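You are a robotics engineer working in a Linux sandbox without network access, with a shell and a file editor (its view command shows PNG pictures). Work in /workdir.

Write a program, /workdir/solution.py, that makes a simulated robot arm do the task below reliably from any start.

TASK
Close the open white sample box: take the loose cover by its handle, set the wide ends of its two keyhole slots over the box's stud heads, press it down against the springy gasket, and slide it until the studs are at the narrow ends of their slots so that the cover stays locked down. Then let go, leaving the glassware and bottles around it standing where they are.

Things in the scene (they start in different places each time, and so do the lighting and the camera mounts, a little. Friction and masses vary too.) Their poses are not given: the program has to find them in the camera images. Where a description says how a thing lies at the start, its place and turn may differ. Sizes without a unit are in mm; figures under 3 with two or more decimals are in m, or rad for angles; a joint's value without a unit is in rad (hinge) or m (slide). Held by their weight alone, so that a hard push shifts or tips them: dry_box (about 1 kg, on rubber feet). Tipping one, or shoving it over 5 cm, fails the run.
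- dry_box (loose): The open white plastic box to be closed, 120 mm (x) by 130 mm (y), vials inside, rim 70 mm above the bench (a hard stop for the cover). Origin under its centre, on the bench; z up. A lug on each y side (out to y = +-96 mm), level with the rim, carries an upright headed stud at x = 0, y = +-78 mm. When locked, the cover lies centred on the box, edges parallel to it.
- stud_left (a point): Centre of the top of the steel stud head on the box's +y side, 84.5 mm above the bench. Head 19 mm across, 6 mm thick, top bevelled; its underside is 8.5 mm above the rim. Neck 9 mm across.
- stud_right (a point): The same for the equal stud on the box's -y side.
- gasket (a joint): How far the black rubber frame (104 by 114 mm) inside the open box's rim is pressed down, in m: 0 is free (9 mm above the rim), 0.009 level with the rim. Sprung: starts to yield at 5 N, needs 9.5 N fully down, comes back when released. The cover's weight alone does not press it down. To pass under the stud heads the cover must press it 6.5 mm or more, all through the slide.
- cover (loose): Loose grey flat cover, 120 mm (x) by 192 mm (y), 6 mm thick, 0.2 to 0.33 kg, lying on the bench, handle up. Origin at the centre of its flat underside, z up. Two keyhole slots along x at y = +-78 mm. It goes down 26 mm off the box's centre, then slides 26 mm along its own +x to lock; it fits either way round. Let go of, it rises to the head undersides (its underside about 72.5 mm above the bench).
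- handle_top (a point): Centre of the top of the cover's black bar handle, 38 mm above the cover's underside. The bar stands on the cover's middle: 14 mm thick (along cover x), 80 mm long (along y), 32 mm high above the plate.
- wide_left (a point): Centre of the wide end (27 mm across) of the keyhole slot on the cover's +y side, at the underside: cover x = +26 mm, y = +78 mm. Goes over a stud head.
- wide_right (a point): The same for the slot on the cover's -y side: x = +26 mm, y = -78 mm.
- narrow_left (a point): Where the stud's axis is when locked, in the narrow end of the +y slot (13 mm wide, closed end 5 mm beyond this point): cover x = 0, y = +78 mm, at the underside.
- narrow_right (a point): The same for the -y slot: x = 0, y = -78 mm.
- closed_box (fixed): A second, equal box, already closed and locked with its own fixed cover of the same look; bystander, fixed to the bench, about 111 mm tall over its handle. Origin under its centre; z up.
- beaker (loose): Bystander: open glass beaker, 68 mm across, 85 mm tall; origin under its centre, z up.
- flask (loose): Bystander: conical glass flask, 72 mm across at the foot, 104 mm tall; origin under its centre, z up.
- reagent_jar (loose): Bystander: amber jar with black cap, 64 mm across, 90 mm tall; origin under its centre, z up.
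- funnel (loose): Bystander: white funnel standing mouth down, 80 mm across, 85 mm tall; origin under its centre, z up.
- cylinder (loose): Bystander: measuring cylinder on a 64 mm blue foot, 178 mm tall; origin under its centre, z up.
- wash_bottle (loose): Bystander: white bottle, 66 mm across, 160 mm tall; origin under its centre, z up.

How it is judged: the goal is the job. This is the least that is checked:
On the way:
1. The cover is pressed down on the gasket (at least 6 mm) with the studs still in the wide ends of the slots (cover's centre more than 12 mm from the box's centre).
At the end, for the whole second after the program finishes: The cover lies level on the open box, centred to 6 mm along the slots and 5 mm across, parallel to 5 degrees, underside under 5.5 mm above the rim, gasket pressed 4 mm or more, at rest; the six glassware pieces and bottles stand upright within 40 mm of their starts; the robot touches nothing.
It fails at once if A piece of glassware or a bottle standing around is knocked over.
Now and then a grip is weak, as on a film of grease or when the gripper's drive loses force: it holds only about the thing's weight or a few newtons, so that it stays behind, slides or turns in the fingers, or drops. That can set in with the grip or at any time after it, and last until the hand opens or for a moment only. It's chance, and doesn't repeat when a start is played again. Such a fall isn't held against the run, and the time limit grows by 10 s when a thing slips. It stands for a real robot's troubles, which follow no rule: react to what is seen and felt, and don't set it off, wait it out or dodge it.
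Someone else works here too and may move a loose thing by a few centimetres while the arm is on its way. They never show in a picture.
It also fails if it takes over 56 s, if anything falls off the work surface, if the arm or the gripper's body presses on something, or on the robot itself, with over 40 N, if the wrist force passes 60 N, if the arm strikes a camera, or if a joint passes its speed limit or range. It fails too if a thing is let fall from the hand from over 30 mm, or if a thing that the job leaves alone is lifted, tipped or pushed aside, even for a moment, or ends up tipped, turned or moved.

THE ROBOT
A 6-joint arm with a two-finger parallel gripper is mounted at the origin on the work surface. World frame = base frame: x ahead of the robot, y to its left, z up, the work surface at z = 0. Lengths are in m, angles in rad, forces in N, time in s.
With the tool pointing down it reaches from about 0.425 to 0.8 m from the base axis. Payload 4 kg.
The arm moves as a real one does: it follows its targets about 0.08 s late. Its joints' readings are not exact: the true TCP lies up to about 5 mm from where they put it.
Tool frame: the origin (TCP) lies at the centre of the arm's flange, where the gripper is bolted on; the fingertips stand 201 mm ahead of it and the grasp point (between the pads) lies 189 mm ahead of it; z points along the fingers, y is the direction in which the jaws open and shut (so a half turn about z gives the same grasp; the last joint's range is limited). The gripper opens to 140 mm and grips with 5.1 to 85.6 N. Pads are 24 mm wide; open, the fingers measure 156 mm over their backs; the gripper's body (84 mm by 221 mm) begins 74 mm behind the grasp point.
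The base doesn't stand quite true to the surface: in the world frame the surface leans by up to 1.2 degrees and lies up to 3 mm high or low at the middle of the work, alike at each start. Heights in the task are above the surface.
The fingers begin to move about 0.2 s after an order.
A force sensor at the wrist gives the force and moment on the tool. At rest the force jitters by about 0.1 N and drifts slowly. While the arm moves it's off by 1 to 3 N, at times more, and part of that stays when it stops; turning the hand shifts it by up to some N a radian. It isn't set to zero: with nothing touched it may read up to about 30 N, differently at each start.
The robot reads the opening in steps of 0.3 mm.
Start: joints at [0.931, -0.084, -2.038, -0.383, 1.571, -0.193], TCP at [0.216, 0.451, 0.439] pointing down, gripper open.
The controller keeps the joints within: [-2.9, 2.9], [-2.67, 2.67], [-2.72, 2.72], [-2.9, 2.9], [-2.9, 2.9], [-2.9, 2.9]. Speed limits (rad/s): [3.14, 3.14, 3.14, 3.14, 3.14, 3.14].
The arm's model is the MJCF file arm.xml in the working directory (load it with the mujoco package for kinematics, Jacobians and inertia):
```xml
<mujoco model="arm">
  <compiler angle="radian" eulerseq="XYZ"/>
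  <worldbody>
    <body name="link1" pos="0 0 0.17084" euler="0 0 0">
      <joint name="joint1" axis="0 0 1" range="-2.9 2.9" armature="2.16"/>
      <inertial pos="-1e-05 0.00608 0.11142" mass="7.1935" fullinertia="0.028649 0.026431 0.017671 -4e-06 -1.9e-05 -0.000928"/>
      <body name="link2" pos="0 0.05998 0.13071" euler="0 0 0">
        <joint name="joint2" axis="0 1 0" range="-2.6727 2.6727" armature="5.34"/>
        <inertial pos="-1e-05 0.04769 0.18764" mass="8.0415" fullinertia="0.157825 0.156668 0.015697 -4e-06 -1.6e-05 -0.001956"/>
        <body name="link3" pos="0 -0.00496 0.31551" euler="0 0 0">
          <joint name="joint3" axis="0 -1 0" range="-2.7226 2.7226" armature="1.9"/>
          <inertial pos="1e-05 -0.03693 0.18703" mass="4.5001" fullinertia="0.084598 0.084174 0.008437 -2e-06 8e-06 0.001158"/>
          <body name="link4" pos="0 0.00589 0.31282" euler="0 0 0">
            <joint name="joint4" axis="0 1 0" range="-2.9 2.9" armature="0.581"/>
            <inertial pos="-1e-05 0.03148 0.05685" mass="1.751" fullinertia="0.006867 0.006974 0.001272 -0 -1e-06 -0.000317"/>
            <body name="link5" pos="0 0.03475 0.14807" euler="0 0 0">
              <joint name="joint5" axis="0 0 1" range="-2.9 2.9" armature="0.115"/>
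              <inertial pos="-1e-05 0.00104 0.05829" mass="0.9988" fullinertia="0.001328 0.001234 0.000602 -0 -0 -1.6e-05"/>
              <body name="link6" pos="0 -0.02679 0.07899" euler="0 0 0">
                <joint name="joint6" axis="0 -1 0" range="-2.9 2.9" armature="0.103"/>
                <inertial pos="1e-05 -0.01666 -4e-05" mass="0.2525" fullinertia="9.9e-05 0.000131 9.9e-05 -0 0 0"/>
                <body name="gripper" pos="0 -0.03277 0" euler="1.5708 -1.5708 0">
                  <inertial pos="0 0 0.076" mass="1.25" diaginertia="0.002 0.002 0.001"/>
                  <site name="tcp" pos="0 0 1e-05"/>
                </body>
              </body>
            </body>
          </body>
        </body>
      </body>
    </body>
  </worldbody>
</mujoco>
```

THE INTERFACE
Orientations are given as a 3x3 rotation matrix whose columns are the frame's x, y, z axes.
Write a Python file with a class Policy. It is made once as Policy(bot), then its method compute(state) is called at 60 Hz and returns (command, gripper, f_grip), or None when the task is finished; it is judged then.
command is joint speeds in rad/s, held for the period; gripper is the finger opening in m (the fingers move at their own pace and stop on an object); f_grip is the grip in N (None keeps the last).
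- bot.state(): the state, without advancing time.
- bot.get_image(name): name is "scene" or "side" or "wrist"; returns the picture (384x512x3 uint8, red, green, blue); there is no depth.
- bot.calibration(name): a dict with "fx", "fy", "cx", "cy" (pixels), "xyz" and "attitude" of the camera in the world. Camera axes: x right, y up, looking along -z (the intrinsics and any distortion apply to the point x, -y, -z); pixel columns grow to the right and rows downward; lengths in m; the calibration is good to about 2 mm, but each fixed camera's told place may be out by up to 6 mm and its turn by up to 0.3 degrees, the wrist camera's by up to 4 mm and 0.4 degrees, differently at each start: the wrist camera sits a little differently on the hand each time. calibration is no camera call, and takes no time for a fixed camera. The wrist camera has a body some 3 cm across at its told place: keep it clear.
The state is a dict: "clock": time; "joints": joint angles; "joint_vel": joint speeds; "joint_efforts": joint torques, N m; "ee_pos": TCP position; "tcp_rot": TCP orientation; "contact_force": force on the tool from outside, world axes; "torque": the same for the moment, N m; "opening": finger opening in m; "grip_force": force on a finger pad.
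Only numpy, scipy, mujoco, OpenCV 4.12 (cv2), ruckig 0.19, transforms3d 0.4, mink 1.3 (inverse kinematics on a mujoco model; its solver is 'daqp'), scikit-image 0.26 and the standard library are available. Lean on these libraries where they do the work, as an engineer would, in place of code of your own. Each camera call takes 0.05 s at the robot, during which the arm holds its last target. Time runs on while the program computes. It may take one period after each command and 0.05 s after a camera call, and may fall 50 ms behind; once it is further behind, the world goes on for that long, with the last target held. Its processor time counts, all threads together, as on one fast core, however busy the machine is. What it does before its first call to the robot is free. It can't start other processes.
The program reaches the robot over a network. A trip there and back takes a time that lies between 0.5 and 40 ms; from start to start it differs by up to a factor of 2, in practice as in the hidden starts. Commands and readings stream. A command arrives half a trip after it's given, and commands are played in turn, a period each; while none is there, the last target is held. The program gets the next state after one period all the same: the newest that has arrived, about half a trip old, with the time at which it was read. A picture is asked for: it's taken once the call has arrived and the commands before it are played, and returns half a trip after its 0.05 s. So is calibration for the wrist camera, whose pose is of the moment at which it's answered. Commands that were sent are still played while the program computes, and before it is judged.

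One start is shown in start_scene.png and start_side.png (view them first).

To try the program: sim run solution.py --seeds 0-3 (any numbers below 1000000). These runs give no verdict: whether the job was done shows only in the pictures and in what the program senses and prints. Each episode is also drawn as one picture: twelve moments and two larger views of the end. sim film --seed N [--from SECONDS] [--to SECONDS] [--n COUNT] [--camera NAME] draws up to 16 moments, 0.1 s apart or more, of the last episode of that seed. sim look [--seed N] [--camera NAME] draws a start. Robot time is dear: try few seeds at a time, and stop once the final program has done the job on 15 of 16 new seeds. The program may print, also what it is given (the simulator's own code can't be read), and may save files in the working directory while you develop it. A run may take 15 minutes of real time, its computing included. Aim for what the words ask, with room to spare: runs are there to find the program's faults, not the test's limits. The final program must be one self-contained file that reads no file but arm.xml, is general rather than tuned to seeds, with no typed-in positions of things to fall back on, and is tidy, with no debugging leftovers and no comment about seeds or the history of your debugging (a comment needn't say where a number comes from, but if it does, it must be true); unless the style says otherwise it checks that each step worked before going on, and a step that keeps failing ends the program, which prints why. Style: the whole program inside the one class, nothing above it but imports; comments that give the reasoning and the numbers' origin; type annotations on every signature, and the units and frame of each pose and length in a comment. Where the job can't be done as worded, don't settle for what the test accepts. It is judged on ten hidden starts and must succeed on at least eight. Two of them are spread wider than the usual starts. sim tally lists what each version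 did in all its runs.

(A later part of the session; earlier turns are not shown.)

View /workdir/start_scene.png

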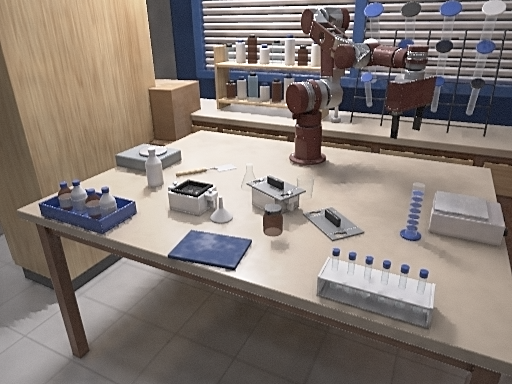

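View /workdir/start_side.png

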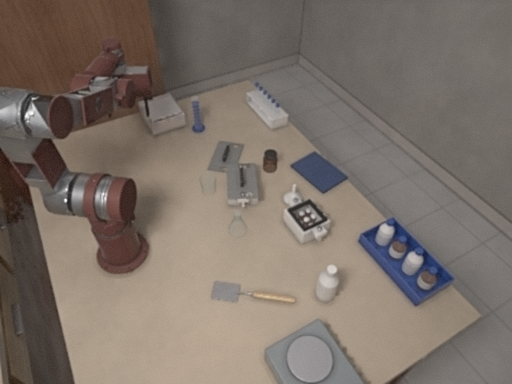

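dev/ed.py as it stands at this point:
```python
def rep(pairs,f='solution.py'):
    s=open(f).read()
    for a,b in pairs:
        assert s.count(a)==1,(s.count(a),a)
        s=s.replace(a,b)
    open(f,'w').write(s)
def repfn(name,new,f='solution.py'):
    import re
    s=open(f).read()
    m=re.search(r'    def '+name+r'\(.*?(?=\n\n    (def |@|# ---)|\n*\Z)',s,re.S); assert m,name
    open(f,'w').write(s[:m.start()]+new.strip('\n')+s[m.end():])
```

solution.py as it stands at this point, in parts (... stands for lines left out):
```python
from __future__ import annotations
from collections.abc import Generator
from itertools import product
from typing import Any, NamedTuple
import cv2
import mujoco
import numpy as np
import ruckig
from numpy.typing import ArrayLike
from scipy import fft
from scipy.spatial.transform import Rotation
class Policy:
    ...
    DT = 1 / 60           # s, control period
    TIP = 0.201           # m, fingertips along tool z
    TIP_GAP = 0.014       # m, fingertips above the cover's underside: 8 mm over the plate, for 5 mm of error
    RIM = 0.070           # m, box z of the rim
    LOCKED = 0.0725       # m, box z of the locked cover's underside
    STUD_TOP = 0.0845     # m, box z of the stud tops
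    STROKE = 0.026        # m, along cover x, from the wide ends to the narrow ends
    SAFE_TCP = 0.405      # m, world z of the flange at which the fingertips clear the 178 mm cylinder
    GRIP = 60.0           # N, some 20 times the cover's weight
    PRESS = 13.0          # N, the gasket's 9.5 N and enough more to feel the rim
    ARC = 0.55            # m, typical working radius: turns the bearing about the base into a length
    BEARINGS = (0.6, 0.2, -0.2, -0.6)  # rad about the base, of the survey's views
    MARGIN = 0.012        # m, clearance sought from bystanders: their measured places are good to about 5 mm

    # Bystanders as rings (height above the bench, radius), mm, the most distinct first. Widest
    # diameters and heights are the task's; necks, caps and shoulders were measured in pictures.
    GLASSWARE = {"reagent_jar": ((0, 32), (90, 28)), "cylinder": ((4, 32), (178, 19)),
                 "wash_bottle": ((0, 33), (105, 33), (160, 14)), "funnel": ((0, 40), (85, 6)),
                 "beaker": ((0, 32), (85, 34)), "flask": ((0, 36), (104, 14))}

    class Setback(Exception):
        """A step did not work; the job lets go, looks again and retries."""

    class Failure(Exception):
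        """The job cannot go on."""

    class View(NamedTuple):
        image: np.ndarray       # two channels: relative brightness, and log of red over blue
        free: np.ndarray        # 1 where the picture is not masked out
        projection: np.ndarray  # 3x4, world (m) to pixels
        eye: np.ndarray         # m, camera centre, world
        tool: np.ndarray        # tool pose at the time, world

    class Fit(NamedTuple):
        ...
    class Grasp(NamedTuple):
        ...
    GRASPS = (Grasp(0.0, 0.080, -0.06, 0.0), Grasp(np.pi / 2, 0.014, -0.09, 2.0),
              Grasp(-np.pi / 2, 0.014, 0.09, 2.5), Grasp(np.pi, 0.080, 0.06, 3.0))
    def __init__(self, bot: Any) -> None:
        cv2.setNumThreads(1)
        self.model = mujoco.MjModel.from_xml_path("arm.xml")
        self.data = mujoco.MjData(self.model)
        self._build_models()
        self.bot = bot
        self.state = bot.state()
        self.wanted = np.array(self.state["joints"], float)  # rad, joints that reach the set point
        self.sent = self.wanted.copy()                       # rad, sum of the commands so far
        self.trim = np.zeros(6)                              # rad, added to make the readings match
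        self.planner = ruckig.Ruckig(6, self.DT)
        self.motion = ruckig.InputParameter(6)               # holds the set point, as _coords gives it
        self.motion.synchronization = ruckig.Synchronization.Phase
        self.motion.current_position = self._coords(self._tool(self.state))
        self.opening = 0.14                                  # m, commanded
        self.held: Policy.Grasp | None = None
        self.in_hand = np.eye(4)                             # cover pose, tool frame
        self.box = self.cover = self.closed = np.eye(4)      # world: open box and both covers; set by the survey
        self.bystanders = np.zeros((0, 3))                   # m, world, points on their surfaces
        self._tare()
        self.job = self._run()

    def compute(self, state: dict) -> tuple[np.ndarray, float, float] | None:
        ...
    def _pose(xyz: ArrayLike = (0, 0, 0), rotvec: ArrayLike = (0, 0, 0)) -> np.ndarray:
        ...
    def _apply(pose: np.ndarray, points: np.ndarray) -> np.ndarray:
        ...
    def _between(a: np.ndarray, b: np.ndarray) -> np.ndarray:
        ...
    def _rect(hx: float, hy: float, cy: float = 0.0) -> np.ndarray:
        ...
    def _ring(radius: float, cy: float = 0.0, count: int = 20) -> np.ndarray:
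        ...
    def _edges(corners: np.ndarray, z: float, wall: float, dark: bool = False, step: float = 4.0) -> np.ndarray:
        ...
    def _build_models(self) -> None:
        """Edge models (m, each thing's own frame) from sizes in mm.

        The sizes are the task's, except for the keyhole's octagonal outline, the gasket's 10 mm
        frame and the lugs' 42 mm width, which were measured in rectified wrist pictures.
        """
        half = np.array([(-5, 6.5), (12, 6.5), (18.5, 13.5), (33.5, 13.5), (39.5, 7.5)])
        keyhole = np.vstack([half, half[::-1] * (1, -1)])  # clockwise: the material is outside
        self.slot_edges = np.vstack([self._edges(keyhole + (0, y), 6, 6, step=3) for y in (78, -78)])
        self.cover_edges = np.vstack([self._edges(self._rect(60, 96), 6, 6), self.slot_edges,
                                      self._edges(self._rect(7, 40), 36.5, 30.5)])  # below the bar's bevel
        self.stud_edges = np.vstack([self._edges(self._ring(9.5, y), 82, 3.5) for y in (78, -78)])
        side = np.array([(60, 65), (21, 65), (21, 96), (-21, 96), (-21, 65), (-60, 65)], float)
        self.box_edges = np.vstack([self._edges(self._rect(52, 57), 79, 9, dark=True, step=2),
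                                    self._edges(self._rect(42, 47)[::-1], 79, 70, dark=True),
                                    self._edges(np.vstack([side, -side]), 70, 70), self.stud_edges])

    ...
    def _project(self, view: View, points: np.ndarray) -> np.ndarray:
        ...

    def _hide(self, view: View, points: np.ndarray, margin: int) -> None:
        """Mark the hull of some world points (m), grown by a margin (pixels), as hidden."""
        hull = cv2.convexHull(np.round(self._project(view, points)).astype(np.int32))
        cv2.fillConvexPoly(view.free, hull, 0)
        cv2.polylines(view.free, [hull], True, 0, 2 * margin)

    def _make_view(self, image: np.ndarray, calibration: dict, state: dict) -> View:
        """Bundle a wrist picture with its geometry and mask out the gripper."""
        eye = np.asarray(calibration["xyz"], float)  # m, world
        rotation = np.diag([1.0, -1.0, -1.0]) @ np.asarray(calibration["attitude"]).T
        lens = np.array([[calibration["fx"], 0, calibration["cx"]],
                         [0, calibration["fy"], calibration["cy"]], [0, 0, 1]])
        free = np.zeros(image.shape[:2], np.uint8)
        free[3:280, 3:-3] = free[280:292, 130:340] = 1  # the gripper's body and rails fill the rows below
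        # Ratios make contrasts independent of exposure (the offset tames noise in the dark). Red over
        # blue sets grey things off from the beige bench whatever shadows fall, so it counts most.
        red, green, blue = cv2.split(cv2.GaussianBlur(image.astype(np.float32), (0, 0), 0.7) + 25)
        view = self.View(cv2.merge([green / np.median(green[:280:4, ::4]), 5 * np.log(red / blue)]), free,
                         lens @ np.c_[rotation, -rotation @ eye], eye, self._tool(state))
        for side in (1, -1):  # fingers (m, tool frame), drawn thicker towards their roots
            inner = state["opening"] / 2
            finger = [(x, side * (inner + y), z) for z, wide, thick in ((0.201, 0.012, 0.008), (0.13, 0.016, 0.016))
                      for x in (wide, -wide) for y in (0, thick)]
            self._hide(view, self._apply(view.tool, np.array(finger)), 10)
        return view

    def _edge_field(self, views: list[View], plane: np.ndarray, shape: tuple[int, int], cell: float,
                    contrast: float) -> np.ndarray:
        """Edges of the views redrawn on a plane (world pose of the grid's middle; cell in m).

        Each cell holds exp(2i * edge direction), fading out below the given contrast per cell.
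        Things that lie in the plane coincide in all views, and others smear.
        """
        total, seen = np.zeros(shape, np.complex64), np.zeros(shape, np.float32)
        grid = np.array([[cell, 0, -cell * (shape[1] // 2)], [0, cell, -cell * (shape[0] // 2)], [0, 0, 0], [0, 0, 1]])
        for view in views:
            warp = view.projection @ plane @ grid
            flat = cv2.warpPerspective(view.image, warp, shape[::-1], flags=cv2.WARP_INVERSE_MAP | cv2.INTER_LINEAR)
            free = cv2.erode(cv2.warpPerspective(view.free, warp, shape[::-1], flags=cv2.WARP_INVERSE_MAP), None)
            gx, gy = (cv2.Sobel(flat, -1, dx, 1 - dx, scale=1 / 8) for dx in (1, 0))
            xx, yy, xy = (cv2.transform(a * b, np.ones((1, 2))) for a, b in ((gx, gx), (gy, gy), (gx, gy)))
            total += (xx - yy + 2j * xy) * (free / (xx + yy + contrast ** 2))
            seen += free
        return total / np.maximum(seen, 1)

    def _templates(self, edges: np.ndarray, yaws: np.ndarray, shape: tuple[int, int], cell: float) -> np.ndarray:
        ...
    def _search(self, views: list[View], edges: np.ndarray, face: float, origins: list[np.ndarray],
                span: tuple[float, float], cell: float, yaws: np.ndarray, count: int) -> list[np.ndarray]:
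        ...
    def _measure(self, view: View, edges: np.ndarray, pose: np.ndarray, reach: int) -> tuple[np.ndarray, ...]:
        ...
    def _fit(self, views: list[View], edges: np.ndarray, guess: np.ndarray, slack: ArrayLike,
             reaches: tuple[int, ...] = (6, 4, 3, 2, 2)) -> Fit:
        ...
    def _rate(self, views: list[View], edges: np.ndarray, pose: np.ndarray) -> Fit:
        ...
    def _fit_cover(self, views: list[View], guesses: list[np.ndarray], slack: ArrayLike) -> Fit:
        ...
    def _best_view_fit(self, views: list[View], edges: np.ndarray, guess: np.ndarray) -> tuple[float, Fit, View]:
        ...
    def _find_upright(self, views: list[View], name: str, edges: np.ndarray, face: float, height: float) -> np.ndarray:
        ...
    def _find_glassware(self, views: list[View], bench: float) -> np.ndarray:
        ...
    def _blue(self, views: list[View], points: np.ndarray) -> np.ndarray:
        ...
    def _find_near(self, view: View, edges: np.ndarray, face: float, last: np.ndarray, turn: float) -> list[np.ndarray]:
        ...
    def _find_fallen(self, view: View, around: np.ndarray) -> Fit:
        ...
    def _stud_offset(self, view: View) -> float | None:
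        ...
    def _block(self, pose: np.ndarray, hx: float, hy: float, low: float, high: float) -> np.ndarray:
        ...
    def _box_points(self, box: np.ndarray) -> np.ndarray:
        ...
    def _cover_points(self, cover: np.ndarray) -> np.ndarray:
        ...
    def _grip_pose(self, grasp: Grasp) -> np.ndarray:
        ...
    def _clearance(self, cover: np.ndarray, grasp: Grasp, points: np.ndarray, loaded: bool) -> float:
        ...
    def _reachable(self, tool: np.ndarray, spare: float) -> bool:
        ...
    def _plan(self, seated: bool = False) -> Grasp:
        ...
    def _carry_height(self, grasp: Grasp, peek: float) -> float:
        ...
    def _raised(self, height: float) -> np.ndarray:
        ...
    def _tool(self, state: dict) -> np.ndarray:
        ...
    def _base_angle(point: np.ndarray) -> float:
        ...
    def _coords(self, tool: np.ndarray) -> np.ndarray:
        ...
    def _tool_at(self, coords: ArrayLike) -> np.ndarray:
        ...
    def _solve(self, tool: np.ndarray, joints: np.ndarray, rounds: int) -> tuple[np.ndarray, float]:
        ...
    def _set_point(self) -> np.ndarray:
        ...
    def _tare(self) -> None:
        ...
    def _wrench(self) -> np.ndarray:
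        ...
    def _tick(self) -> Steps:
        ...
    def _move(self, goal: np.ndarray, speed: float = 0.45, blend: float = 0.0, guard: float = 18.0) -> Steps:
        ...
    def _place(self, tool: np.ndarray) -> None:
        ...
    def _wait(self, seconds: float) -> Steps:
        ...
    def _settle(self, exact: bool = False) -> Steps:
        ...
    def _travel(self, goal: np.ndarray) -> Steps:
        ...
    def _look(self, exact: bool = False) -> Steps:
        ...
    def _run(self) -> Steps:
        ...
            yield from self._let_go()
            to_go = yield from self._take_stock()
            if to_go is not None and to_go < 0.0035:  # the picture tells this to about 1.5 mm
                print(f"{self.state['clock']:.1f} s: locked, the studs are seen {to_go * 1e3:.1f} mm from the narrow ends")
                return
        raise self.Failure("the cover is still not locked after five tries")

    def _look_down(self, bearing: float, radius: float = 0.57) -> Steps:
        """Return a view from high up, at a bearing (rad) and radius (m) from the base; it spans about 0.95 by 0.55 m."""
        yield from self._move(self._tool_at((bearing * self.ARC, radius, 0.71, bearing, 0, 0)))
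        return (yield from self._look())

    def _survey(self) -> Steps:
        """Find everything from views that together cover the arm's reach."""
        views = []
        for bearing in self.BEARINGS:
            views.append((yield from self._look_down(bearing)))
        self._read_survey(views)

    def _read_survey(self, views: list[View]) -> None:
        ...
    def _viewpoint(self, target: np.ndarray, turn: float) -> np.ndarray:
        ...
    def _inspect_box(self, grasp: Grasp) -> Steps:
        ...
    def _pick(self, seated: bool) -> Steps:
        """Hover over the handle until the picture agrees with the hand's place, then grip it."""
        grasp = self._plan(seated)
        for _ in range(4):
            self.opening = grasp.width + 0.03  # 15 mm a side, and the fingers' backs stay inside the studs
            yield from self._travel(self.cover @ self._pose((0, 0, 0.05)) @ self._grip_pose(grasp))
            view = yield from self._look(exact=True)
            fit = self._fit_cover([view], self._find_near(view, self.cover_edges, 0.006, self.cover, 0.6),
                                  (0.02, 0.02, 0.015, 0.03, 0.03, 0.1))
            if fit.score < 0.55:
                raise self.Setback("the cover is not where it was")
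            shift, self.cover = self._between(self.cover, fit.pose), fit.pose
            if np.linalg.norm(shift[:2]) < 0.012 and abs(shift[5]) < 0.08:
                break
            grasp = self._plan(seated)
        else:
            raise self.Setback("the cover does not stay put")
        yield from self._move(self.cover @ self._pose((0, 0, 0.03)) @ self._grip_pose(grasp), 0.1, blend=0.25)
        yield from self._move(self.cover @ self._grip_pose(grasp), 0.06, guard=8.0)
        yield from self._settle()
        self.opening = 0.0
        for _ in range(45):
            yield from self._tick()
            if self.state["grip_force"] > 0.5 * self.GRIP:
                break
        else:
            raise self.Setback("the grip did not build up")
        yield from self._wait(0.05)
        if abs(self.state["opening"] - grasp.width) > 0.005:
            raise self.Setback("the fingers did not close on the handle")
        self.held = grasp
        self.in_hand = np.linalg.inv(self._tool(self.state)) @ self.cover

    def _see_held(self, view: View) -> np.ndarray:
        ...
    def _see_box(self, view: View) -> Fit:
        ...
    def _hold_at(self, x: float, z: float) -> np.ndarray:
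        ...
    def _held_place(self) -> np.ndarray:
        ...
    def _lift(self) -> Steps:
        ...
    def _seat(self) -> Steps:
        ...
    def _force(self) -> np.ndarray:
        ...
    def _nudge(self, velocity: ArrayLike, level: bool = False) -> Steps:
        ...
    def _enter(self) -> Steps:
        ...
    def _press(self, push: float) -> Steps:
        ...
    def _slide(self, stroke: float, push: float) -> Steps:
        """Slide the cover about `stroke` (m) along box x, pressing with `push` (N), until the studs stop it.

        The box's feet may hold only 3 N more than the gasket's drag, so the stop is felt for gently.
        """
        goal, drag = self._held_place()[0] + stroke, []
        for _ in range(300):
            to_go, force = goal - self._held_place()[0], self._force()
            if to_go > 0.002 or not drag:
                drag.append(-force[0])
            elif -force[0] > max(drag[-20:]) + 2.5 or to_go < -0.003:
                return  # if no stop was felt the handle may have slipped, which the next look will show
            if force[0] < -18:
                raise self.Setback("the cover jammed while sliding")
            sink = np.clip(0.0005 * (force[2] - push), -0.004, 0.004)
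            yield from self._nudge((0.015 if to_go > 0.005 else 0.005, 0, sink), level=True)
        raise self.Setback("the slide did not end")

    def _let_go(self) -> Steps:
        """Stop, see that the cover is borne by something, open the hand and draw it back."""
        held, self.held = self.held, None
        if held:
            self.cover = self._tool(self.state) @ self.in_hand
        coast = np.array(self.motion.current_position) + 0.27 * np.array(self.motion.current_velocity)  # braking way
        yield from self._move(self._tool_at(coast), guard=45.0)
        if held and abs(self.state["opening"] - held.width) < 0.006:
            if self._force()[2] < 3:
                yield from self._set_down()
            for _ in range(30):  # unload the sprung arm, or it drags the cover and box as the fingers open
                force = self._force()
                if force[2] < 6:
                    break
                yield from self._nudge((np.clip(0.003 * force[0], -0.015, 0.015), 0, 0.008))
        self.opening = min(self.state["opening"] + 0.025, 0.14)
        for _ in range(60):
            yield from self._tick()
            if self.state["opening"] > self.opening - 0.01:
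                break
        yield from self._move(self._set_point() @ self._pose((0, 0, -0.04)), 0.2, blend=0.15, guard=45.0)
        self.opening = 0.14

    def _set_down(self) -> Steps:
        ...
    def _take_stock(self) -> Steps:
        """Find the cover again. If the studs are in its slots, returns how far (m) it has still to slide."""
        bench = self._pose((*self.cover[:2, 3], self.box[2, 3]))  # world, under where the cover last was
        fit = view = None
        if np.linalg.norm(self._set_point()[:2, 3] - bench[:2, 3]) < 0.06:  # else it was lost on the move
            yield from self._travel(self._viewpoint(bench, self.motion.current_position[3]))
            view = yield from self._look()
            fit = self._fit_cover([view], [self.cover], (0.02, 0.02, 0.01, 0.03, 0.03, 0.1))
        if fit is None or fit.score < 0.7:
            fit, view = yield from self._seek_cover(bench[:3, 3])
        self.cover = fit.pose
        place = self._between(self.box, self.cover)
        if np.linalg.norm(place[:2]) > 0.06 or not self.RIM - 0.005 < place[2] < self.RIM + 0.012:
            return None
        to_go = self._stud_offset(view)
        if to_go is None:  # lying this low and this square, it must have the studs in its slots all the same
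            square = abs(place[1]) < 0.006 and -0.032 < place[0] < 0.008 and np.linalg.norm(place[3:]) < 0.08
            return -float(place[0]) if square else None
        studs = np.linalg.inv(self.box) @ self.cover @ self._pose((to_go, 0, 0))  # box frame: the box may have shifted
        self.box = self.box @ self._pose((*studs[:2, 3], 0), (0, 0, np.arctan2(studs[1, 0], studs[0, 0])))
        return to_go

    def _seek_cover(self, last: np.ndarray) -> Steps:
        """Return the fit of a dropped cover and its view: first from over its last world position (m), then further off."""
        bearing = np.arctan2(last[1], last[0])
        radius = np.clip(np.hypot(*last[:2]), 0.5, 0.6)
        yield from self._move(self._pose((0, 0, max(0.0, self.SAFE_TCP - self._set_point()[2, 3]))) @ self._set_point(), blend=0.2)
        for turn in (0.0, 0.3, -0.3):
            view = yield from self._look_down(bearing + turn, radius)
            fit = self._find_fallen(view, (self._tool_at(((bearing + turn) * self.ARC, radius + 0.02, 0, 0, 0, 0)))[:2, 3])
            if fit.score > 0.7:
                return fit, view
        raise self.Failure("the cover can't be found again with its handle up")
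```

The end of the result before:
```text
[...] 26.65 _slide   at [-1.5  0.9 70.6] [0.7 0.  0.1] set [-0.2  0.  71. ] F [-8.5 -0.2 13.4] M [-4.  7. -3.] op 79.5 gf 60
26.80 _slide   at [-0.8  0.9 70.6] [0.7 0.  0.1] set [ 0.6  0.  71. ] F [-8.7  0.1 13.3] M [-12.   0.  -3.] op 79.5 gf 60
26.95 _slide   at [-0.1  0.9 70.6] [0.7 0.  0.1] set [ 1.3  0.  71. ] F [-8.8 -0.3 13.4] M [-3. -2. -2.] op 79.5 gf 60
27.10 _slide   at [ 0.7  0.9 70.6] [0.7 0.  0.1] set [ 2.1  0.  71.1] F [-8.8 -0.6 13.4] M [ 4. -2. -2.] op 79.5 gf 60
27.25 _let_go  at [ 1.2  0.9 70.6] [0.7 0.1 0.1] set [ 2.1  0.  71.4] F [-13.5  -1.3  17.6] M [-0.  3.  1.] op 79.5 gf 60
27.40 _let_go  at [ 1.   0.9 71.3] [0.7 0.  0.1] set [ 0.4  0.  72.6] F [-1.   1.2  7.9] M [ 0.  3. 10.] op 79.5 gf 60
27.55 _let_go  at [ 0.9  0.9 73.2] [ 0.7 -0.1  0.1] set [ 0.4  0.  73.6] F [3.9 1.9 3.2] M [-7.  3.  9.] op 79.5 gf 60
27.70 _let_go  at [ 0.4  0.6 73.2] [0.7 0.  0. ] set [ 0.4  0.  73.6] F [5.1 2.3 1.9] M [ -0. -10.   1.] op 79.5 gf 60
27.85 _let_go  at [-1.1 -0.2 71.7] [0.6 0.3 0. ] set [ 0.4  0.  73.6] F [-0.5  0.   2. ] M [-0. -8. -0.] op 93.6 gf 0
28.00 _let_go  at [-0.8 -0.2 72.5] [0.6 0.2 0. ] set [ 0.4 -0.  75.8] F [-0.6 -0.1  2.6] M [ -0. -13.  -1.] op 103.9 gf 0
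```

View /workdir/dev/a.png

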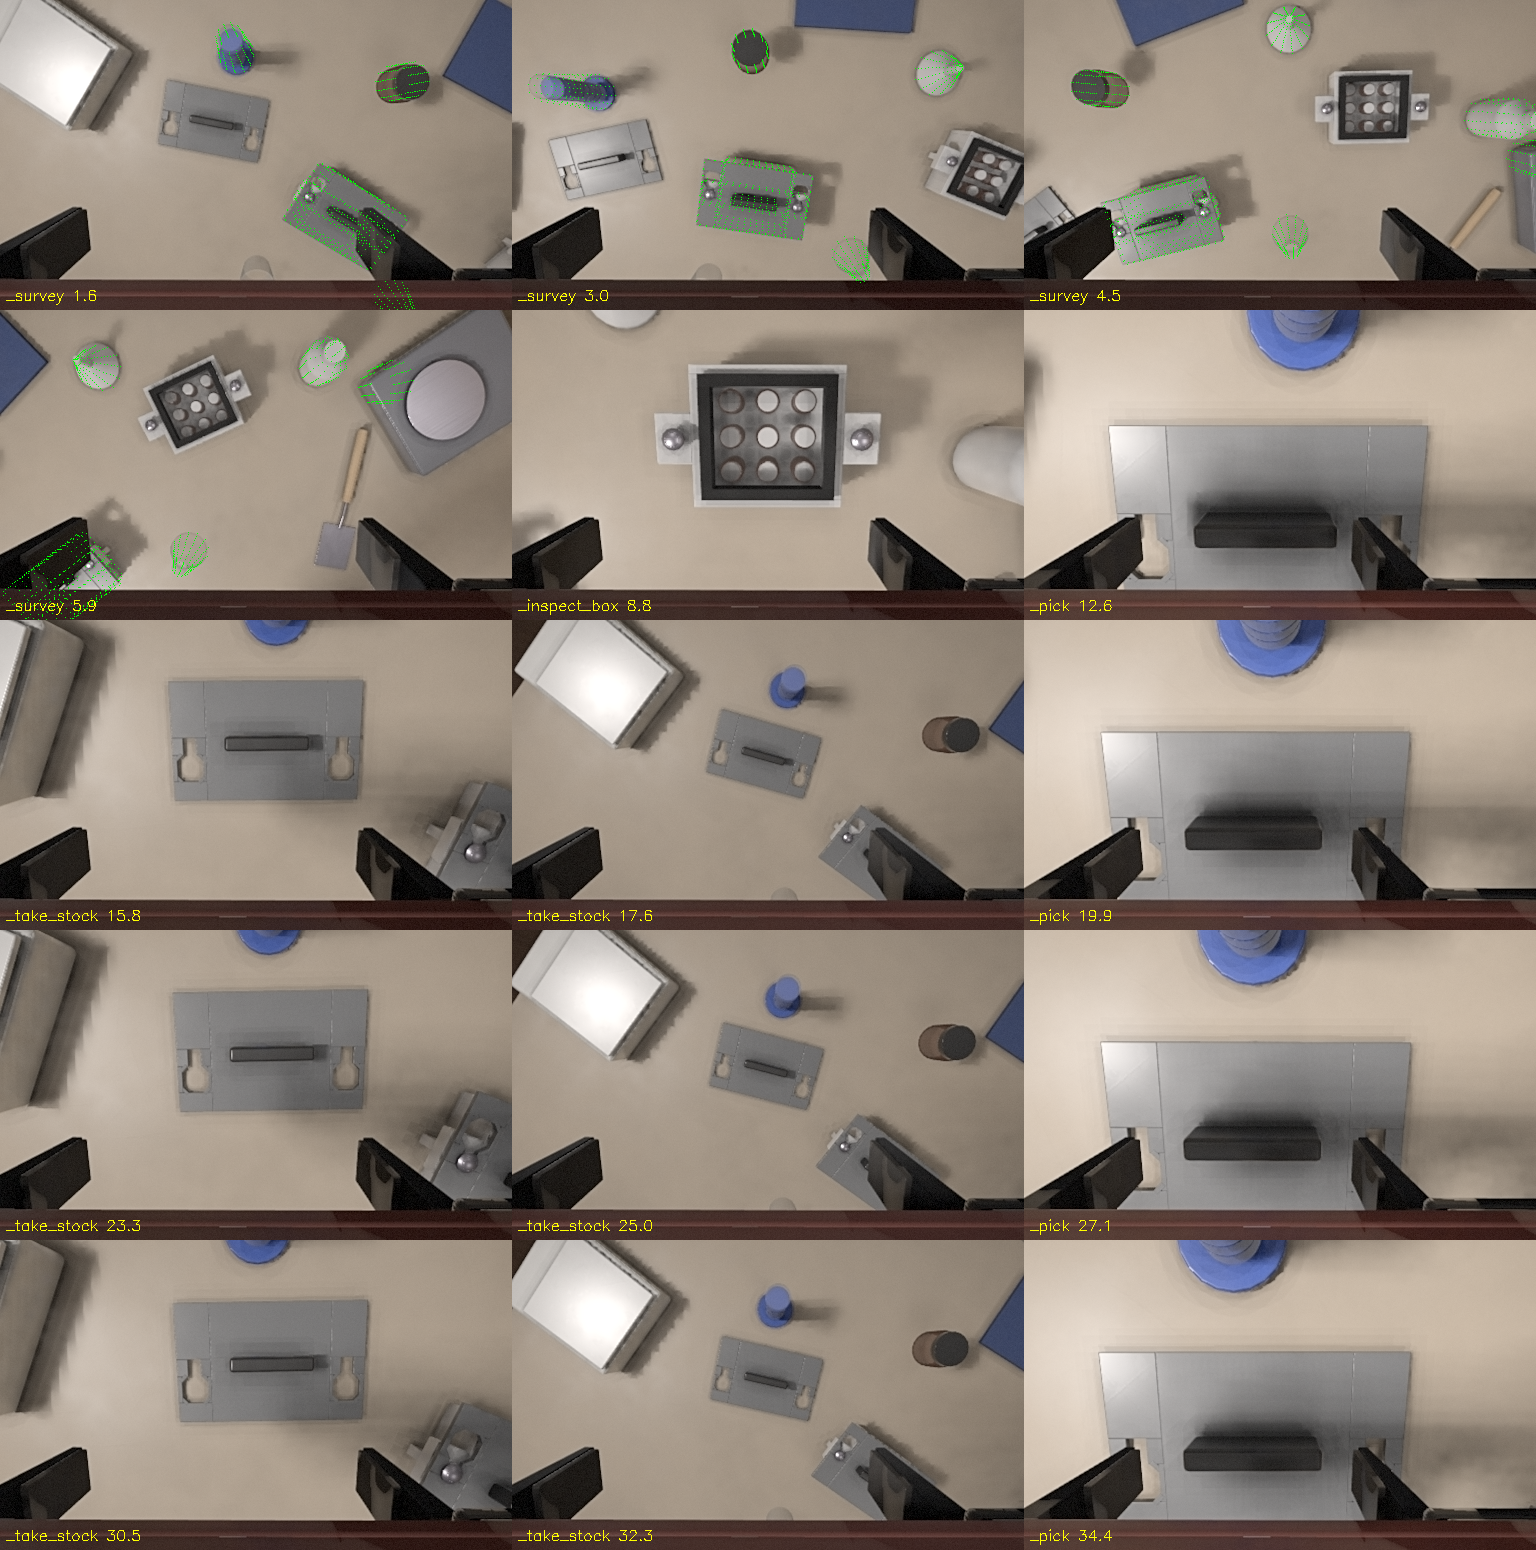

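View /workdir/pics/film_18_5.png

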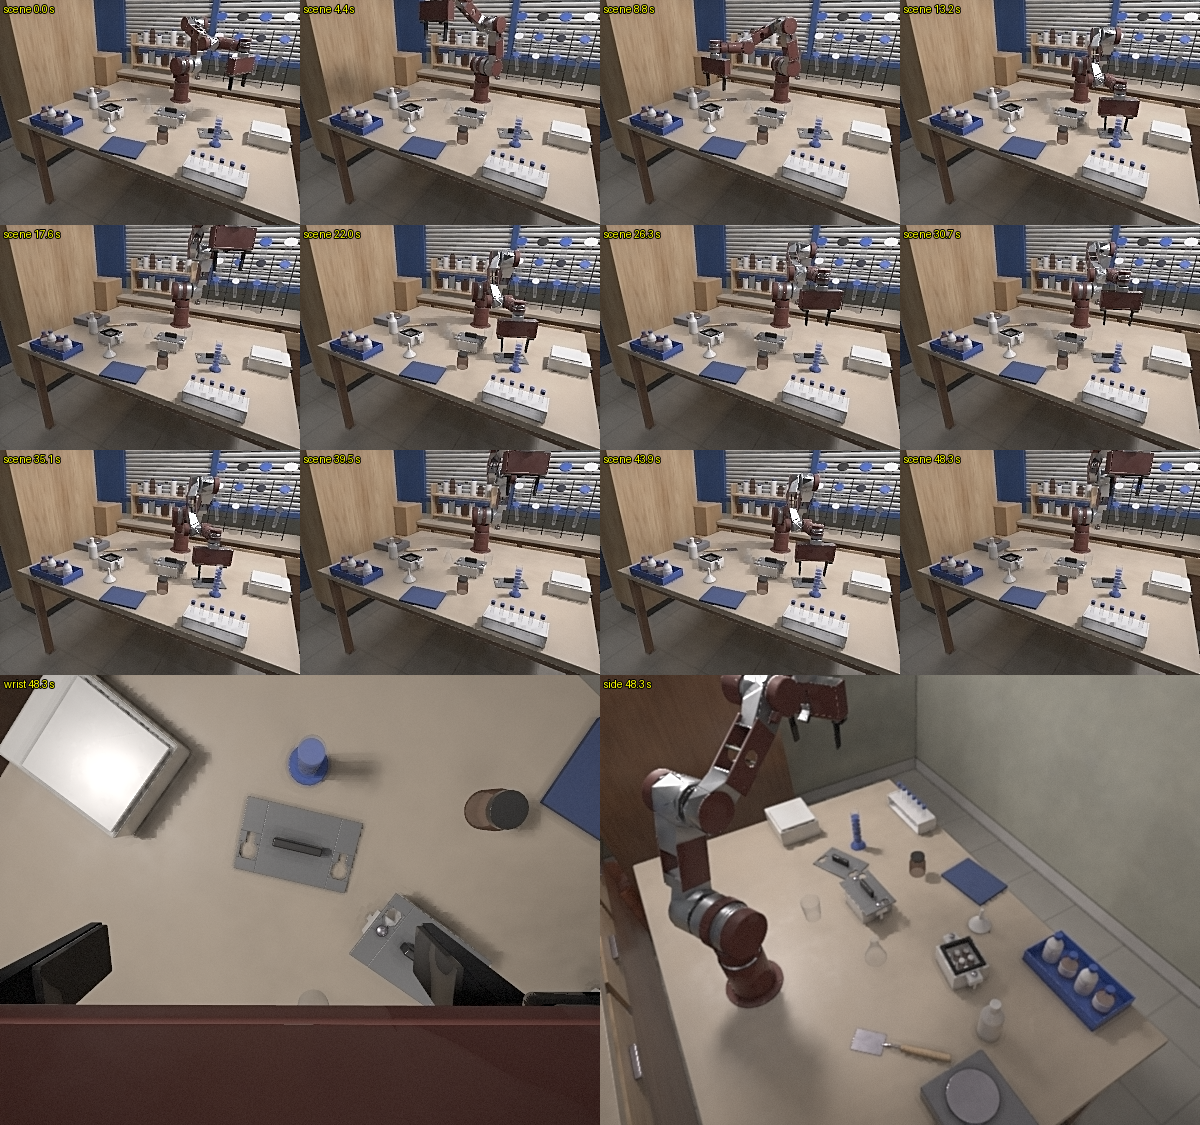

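```bash
cd /workdir; cat > dev/t6.py <<'E'
import sys;sys.path.insert(0,'.')
from solution import *
import pickle,glob,os
np.set_printoptions(precision=2,suppress=True,linewidth=170)
p=Policy.__new__(Policy);p._build_models(); outs=[];o2=[]
e=[]
for s in (1,-1):
    e+=[[x,s*.070,0,0,-s,0,1] for x in np.linspace(-.009,.009,10)]+[[.012,s*y,0,1,0,0,1] for y in np.linspace(.0715,.0765,6)]
e=np.array(e)
for f in sorted(glob.glob('dev/data/r_*'),key=os.path.getmtime):
    D=pickle.load(open(f,'rb')); ph,im,c,st=D['shots'][1][:4]; v=p._make_view(im,c,st); v.free[:]=1
    T=v.tool@p._pose((0,0,.201),(np.pi,0,0)); r=p._fit([v],e,T,(.01,.01,.01,1e-4,1e-4,1e-4),(16,12,8,4,2,2))
    print(f,p._between(T,r.pose)[:3]*1e3,r.score,st['opening'],np.argmin(np.median(np.diff(v.image[:,:,0],axis=0),axis=1)))
    o=cv2.resize(cv2.convertScaleAbs(im[:,:,::-1],alpha=1.5),None,fx=4,fy=4,interpolation=cv2.INTER_CUBIC)
    for u in p._project(v,p._apply(r.pose,e[:,:3])): cv2.circle(o,tuple(np.round(u*4+1.5).astype(int).tolist()),1,(0,255,0),-1)
    outs.append(np.hstack([o[780:1100,200:440],o[780:1100,1340:1580]]))
    ph,im,c,st,box,cov,ih=D['shots'][-1]; v=p._make_view(im,c,st)
    if f.endswith('164763.pkl'): continue
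    p.cover=p._fit_cover([v],[cov],(0.02, 0.02, 0.01, 0.03, 0.03, 0.1)).pose
    F=[p._fit([v],p.stud_edges,p.cover@p._pose((x,0,-p.LOCKED)),(0.003, 0.002, 0.001, 1e-3, 1e-3, 0.02), (3, 2)) for x in np.arange(0,.031,.003)]
    print('    ',[(round(p._between(p.cover,q.pose)[0]*1e3,1).item(),round(float(q.score),2)) for q in F])
    o=cv2.resize(im[:,:,::-1],None,fx=4,fy=4,interpolation=cv2.INTER_CUBIC); b=max(F,key=lambda q:q.score); U=p._project(v,p._apply(b.pose,p.stud_edges[:,:3]))*4+1.5
    for u in U: cv2.circle(o,tuple(np.round(u).astype(int).tolist()),1,(0,255,0),-1)
    for u in (U[:20].mean(0),U[20:].mean(0)): x,y=u.astype(int); o2.append(o[y-96:y+96,x-96:x+96])
cv2.imwrite('dev/a.png',np.vstack([np.hstack(outs[:4]),np.hstack(outs[4:8]),np.hstack(o2[:10]),np.hstack(o2[10:20])]))
E
python dev/t6.py
```

View /workdir/dev/a.png

```text
dev/data/r_165999.pkl [-1.7   0.49  1.2 ] 0.9375 0.14005599999999999 302
     [(-0.3, 0.6), (3.1, 0.33), (5.1, 0.3), (10.4, 0.4), (11.6, 0.45), (14.4, 0.42), (16.4, 0.45), (20.7, 0.23), (24.6, 0.25), (28.0, 0.33), (29.5, 0.38)]
dev/data/r_164147.pkl [-2.78  0.41  2.01] 0.84375 0.14005599999999999 305
     [(0.1, 0.53), (2.3, 0.62), (6.4, 0.38), (8.8, 0.12), (11.7, 0.47), (15.8, 0.45), (17.4, 0.33), (21.9, 0.23), (23.9, 0.23), (28.2, 0.17), (30.1, 0.4)]
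dev/data/r_164379.pkl [-1.84  4.12  1.21] 0.9375 0.14005599999999999 301
     [(-0.9, 0.88), (2.8, 0.4), (6.0, 0.25), (8.4, 0.25), (12.9, 0.28), (15.4, 0.45), (18.0, 0.4), (19.9, 0.12), (24.1, 0.17), (26.8, 0.1), (30.7, 0.45)]
dev/data/r_166060.pkl [-3.08  0.54 -0.22] 0.78125 0.14005599999999999 303
     [(-0.3, 0.62), (3.1, 0.5), (5.6, 0.4), (8.5, 0.2), (12.2, 0.45), (14.9, 0.38), (17.7, 0.33), (20.6, 0.25), (24.0, 0.2), (27.4, 0.07), (30.4, 0.33)]
dev/data/r_165984.pkl [-0.01  1.32  2.69] 0.78125 0.14005599999999999 296
     [(0.4, 0.72), (1.6, 0.68), (6.9, 0.33), (9.1, 0.25), (12.5, 0.38), (15.2, 0.35), (17.9, 0.4), (19.7, 0.35), (24.7, 0.17), (28.9, 0.1), (30.6, 0.42)]
dev/data/r_165741.pkl [ 0.25  1.23 -2.23] 0.8125 0.14005599999999999 283
     [(-0.6, 0.6), (2.8, 0.47), (5.5, 0.38), (9.8, 0.17), (12.6, 0.25), (14.5, 0.3), (18.0, 0.3), (21.9, 0.35), (24.4, 0.17), (29.1, 0.28), (30.4, 0.4)]
dev/data/r_164304.pkl [-0.5   0.16  3.62] 0.9375 0.14005599999999999 301
     [(0.1, 0.65), (2.6, 0.35), (6.0, 0.28), (10.2, 0.15), (12.3, 0.3), (15.1, 0.45), (17.6, 0.3), (20.8, 0.15), (24.8, 0.17), (28.1, 0.23), (29.9, 0.38)]
dev/data/r_163524.pkl [-0.77  2.18  1.74] 0.84375 0.14005599999999999 296
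     [(0.9, 0.85), (1.8, 0.65), (5.6, 0.25), (9.4, 0.25), (12.4, 0.15), (15.0, 0.38), (18.4, 0.4), (19.8, 0.33), (24.5, 0.17), (28.7, 0.1), (31.1, 0.4)]
dev/data/r_164763.pkl [ 2.75  0.24 -0.78] 0.9375 0.14005599999999999 279
dev/data/r_164868.pkl [ 0.04 -0.4   1.53] 0.875 0.14005599999999999 297
     [(0.0, 0.6), (3.1, 0.47), (4.8, 0.38), (8.4, 0.2), (12.4, 0.33), (15.4, 0.35), (18.2, 0.4), (19.9, 0.3), (24.7, 0.17), (26.6, 0.15), (30.3, 0.45)]
dev/data/r_167429.pkl [-1.22  2.34  1.28] 0.9375 0.14005599999999999 299
     [(-0.2, 0.72), (2.1, 0.47), (6.3, 0.33), (8.8, 0.2), (12.5, 0.28), (15.0, 0.47), (17.7, 0.47), (21.3, 0.15), (24.8, 0.3), (26.5, 0.2), (30.0, 0.33)]
```

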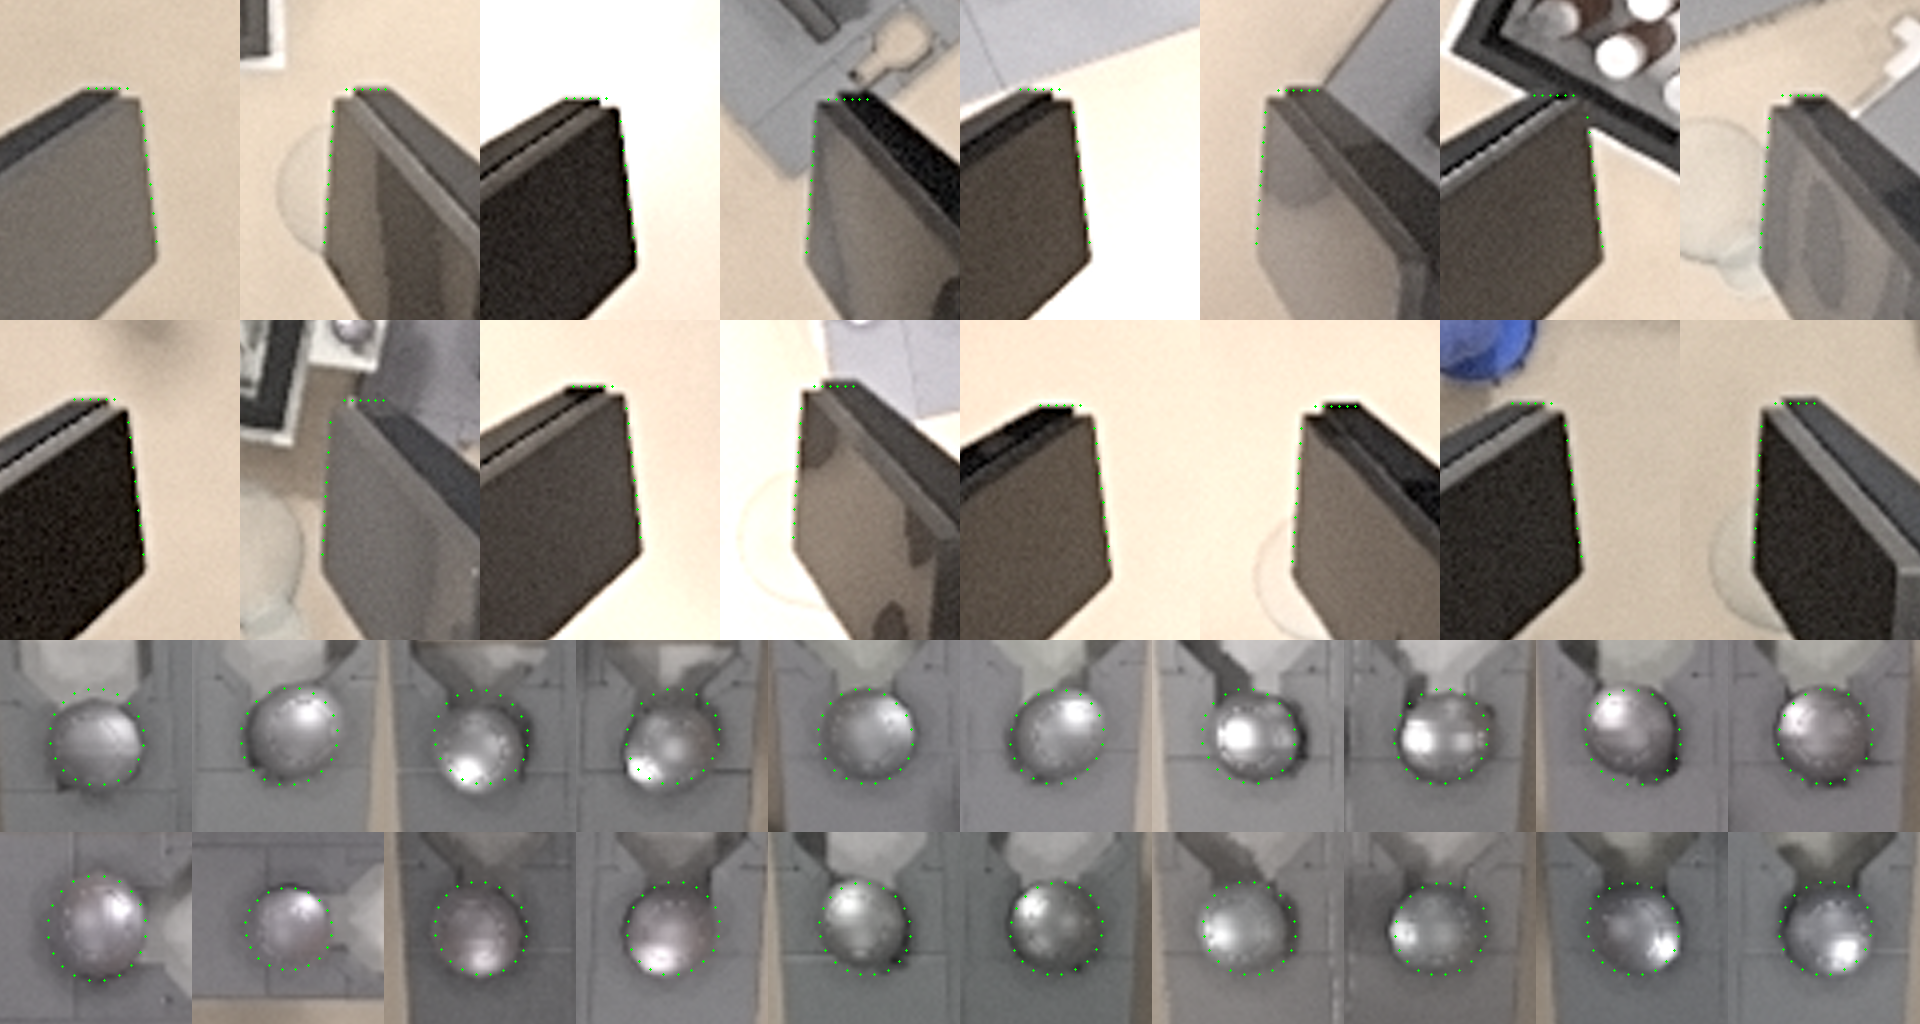

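```bash
cd /workdir; python - <<'E'
import sys;sys.path.insert(0,'dev')
from ed import *
rep([("BEARINGS = (0.6, 0.2, -0.2, -0.6)  # rad about the base, of the survey's views\n","SURVEY = ((0.7, 0.58), (0.35, 0.51), (0.0, 0.6), (-0.35, 0.51), (-0.7, 0.58))  # bearing (rad), radius (m) from the base\n"),
("    class View(NamedTuple):","""    class Shot(NamedTuple):
        image: np.ndarray  # the wrist camera's picture, as it came
        calibration: dict  # as told
        state: dict

    class View(NamedTuple):"""),
("        self.held: Policy.Grasp | None = None\n","""        self.camera_error = np.zeros(3)                      # m, tool frame: told place less true place
        self.horizon = 384                                   # picture row at which the gripper's body begins
        self.held: Policy.Grasp | None = None
"""),
("""        side = np.array([(60, 65)""","""        # The open fingertips, seen from the flange (tool frame turned over, origin at the tips): the
        # pads' inner edges and the fingers' front edges.
        self.tip_edges = np.array([row for s in (1, -1) for row in
                                   [(x, s * 0.07, 0, 0, -s, 0, 1) for x in np.linspace(-0.009, 0.009, 10)]
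                                   + [(0.012, s * y, 0, 1, 0, 0, 1) for y in np.linspace(0.073, 0.0765, 6)]])
        side = np.array([(60, 65)"""),
("def _make_view(self, image: np.ndarray, calibration: dict, state: dict) -> View:","def _make_view(self, shot: Shot) -> View:"),
("""        eye = np.asarray(calibration["xyz"], float)  # m, world
""","""        image, calibration, state = shot
        eye = calibration["xyz"] - state["tcp_rot"] @ self.camera_error  # m, world
"""),
("free[3:280, 3:-3] = free[280:292, 130:340] = 1  # the gripper's body and rails fill the rows below","free[3:self.horizon - 24, 3:-3] = free[3:self.horizon - 7, 130:340] = 1  # at the sides, the rails stand out"),
("    def _edge_field(",'''    def _calibrate(self, shots: list[Shot]) -> None:
        """Find the camera's true place on the hand from where the open fingers and the body show."""
        errors, rows = [], []
        for shot in shots:
            view = self._make_view(shot)
            view.free[:] = 1
            tips = view.tool @ self._pose((0, 0, self.TIP), (np.pi, 0, 0))
            fit = self._fit([view], self.tip_edges, tips, (0.01,) * 3 + (1e-4,) * 3, (16, 12, 8, 4, 2, 2))
            errors += [(fit.pose[:3, 3] - tips[:3, 3]) @ view.tool[:3, :3]] * int(fit.score > 0.7)
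            rows.append(np.argmin(np.median(np.diff(view.image[:, :, 0], axis=0), axis=1)))
        self.horizon = int(np.median(rows))  # the one edge that is dark below across the whole picture
        if errors:  # otherwise the told place has to do
            self.camera_error = np.median(errors, axis=0)

    def _edge_field('''),
("""        yield from self._move(self._tool_at((bearing * self.ARC, radius, 0.71, bearing, 0, 0)))
        return (yield from self._look())""","""        yield from self._move(self._tool_at((bearing * self.ARC, radius, 0.71, bearing, 0, 0)))
        return (yield from self._shoot())"""),
("radius: float = 0.57) -> Steps:\n        \"\"\"Return a view","radius: float) -> Steps:\n        \"\"\"Return a shot"),
("""        views = []
        for bearing in self.BEARINGS:
            views.append((yield from self._look_down(bearing)))
        self._read_survey(views)""","""        shots = []
        for bearing, radius in self.SURVEY:
            shots.append((yield from self._look_down(bearing, radius)))
        self._calibrate(shots)
        self._read_survey([self._make_view(shot) for shot in shots])"""),
("view = yield from self._look_down(bearing + turn, radius)","view = self._make_view((yield from self._look_down(bearing + turn, radius)))"),
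("""        yield from self._move(self.cover @ self._grip_pose(grasp), 0.06, guard=8.0)
""","""        try:
            yield from self._move(self.cover @ self._grip_pose(grasp), 0.06, guard=8.0)
        except self.Setback:
            if self._between(self.cover, self._set_point())[2] > self.TIP + self.TIP_GAP + 0.012:
                raise  # on the handle's top, 24 mm short; any lower, the fingertips have only found the plate
            yield from self._move(self._set_point() @ self._pose((0, 0, -0.006)), 0.06, guard=30.0)
"""),
("""        self.opening = min(self.state["opening"] + 0.025, 0.14)
        for _ in range(60):
            yield from self._tick()
            if self.state["opening"] > self.opening - 0.01:
                break
""","""        if self.opening == 0.0:
            self.opening = min(self.state["opening"] + 0.025, 0.14)
            for _ in range(60):
                yield from self._tick()
                if self.state["opening"] > self.opening - 0.01:
                    break
"""),
("fit = self._fit_cover([view], [self.cover], (0.02, 0.02, 0.01, 0.03, 0.03, 0.1))","fit = self._fit_cover([view], self._find_near(view, self.cover_edges, 0.006, self.cover, 0.3),\n                                  (0.02, 0.02, 0.02, 0.1, 0.1, 0.1))"),
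("""        goal, drag = self._held_place()[0] + stroke, []
        for _ in range(300):
            to_go, force = goal - self._held_place()[0], self._force()
""","""        goal, drag = self._held_place() + (stroke, 0, 0), []  # m, box frame; N
        for _ in range(300):
            (to_go, aside, _), force = goal - self._held_place(), self._force()
"""),
("""            yield from self._nudge((0.015 if to_go > 0.005 else 0.005, 0, sink), level=True)""","""            steer = np.clip(2.0 * aside + 0.0005 * force[1], -0.004, 0.004)  # the load bends the arm sideways
            yield from self._nudge((0.015 if to_go > 0.005 else 0.005, steer, sink), level=True)"""),
])
repfn('_look','''
    def _shoot(self, exact: bool = False) -> Steps:
        """Come to rest and return a shot from the wrist camera."""
        yield from self._settle(exact)
        shot = self.Shot(self.bot.get_image("wrist"), self.bot.calibration("wrist"), self.bot.state())
        yield from self._tick()
        return shot

    def _look(self, exact: bool = False) -> Steps:
        """Come to rest and return the wrist camera's view."""
        return self._make_view((yield from self._shoot(exact)))
''')
rep([("""    def _make_view(s,im,c,st):
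        s.shots.append((s.phase,im,c,st,s.box.copy(),s.cover.copy(),s.in_hand.copy())); return super()._make_view(im,c,st)""","""    def _shoot(s,*a,**k):
        r=yield from super()._shoot(*a,**k)
        s.shots.append((s.phase,*r,s.box.copy(),s.cover.copy(),s.in_hand.copy())); return r
    def _calibrate(s,x):
        super()._calibrate(x); s.say('cal',s.camera_error*1e3,s.horizon)"""),("by=s.bystanders","by=s.bystanders,err=s.camera_error,hor=s.horizon")],'dev/wrap.txt')
rep([("v=p._make_view(im,c,st)","p.camera_error=D.get('err',np.zeros(3));p.horizon=D.get('hor',300); v=p._make_view((im,c,st))")],'dev/show.py')
E
cat > dev/t7.py <<'E'
import sys;sys.path.insert(0,'.')
from solution import *
import pickle,glob,os
np.set_printoptions(precision=2,suppress=True,linewidth=170)
p=Policy.__new__(Policy);p._build_models(); S=[]
for f in sorted(glob.glob('dev/data/r_*'),key=os.path.getmtime):
    D=pickle.load(open(f,'rb')); p.camera_error=np.zeros(3);p.horizon=384
    p._calibrate([s[1:4] for s in D['shots'][:4]]); print(f,p.camera_error*1e3,p.horizon)
    ph,im,c,st,box,cov,ih=D['shots'][-1]; v=p._make_view((im,c,st))
    if f.endswith('164763.pkl'):
        for s in D['shots'][5:8]:
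            v=p._make_view(s[1:4]); r=p._fit_cover([v],p._find_near(v,p.cover_edges,.006,s[5],.6),(0.02, 0.02, 0.015, 0.03, 0.03, 0.1)); print('  ',s[0],r.score,r.count,r.pose[:3,3]*1e3,np.degrees(r.pose[:2,2]))
        continue
    S.append((v,p._fit_cover([v],[cov],(0.02, 0.02, 0.01, 0.03, 0.03, 0.1)).pose))
for r in (9.5,9.1,8.7):
  for z,w in((82,3.5),(82,0),(80.5,0)):
    e=np.vstack([p._edges(p._ring(r,y,32),z,w) for y in (78,-78)]); R=[]
    for v,C in S:
        F=[p._fit([v],e,C@p._pose((x,0,-p.LOCKED)),(0.003, 0.002, 0.001, 1e-3, 1e-3, 0.02), (3, 2)) for x in np.arange(0,.031,.003)]
        X=np.array([p._between(C,q.pose)[0]*1e3 for q in F]); sc=np.array([q.score for q in F]); R.append((sc[X<4].max(),sc[X>=4].max(),X[sc.argmax()]))
    R=np.array(R); print(r,z,w,R[:,0],'false',R[:,1].max().round(2),R[:,2].round(1))
E
python dev/t7.py
```

```text
dev/data/r_165999.pkl [-1.66 -0.51 -1.2 ] 302
dev/data/r_164147.pkl [-2.31 -0.43 -2.05] 305
dev/data/r_164379.pkl [-1.73 -4.1  -1.22] 301
dev/data/r_166060.pkl [-2.95 -0.52  0.13] 303
dev/data/r_165984.pkl [ 0.03 -1.33 -2.57] 296
dev/data/r_165741.pkl [ 0.66 -1.24  2.26] 283
dev/data/r_164304.pkl [-0.35 -0.14 -3.62] 301
dev/data/r_163524.pkl [-0.53 -2.25 -1.7 ] 296
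dev/data/r_164763.pkl [ 2.76 -0.3   0.85] 279
   _pick 0.946969696969697 132 [463.   390.01  -8.95] [2.42 0.9 ]
   _take_stock 0.9925925925925926 270 [467.37 378.74  -9.94] [1.4  0.61]
   _take_stock 0.9518518518518518 270 [466.16 379.09 -14.12] [0.96 0.35]
dev/data/r_164868.pkl [ 0.08  0.4  -1.53] 297
dev/data/r_167429.pkl [-1.09 -2.34 -1.28] 299
9.5 82 3.5 [0.69 0.67 0.88 0.58 0.8  0.56 0.7  0.78 0.62 0.7 ] false 0.47 [ 2.8  2.5 -1.  -0.2  0.4 -0.7  0.1  0.8  0.1 -0.1]
9.5 82 0 [0.73 0.52 0.78 0.53 0.75 0.55 0.58 0.72 0.61 0.64] false 0.47 [ 2.7  2.7 -0.9 -0.4  1.4 -0.7 -0.   0.8  0.1 -0.2]
9.5 80.5 0 [0.73 0.53 0.84 0.55 0.73 0.52 0.59 0.78 0.58 0.73] false 0.45 [ 2.6  2.8 -1.  -0.3  0.4 -0.9 -0.1  0.9  0.1 -0.3]
9.1 82 3.5 [0.69 0.56 0.8  0.58 0.72 0.59 0.69 0.75 0.59 0.78] false 0.5 [ 2.9 -0.  -0.8 -0.4  1.4 -0.5 -0.1  0.9  3.4 -0.3]
9.1 82 0 [0.69 0.42 0.73 0.56 0.66 0.59 0.67 0.66 0.52 0.77] false 0.44 [ 2.9  0.2 -0.7 -0.6  0.3 -0.4 -0.2  0.9  0.2 -0.4]
9.1 80.5 0 [0.67 0.44 0.69 0.55 0.69 0.56 0.62 0.7  0.52 0.78] false 0.55 [ 2.9  0.4 -0.7 -0.7  1.4 -0.5 -0.4  0.8  3.3 -0.4]
8.7 82 3.5 [0.69 0.61 0.62 0.66 0.66 0.56 0.64 0.72 0.72 0.72] false 0.55 [ 3.3  0.4 -0.  -0.2  1.8  0.1 -0.5  0.9  0.6 -0.6]
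8.7 82 0 [0.59 0.59 0.64 0.56 0.56 0.56 0.61 0.72 0.73 0.69] false 0.61 [ 4.2 -0.   1.2 -0.2  0.4  0.2 -0.5  1.   0.6 -0.7]
8.7 80.5 0 [0.61 0.58 0.64 0.62 0.66 0.61 0.61 0.78 0.7  0.72] false 0.52 [ 3.3  0.2  1.4 -0.1  0.3  0.2 -0.5  2.5  0.7 -0.7]
```

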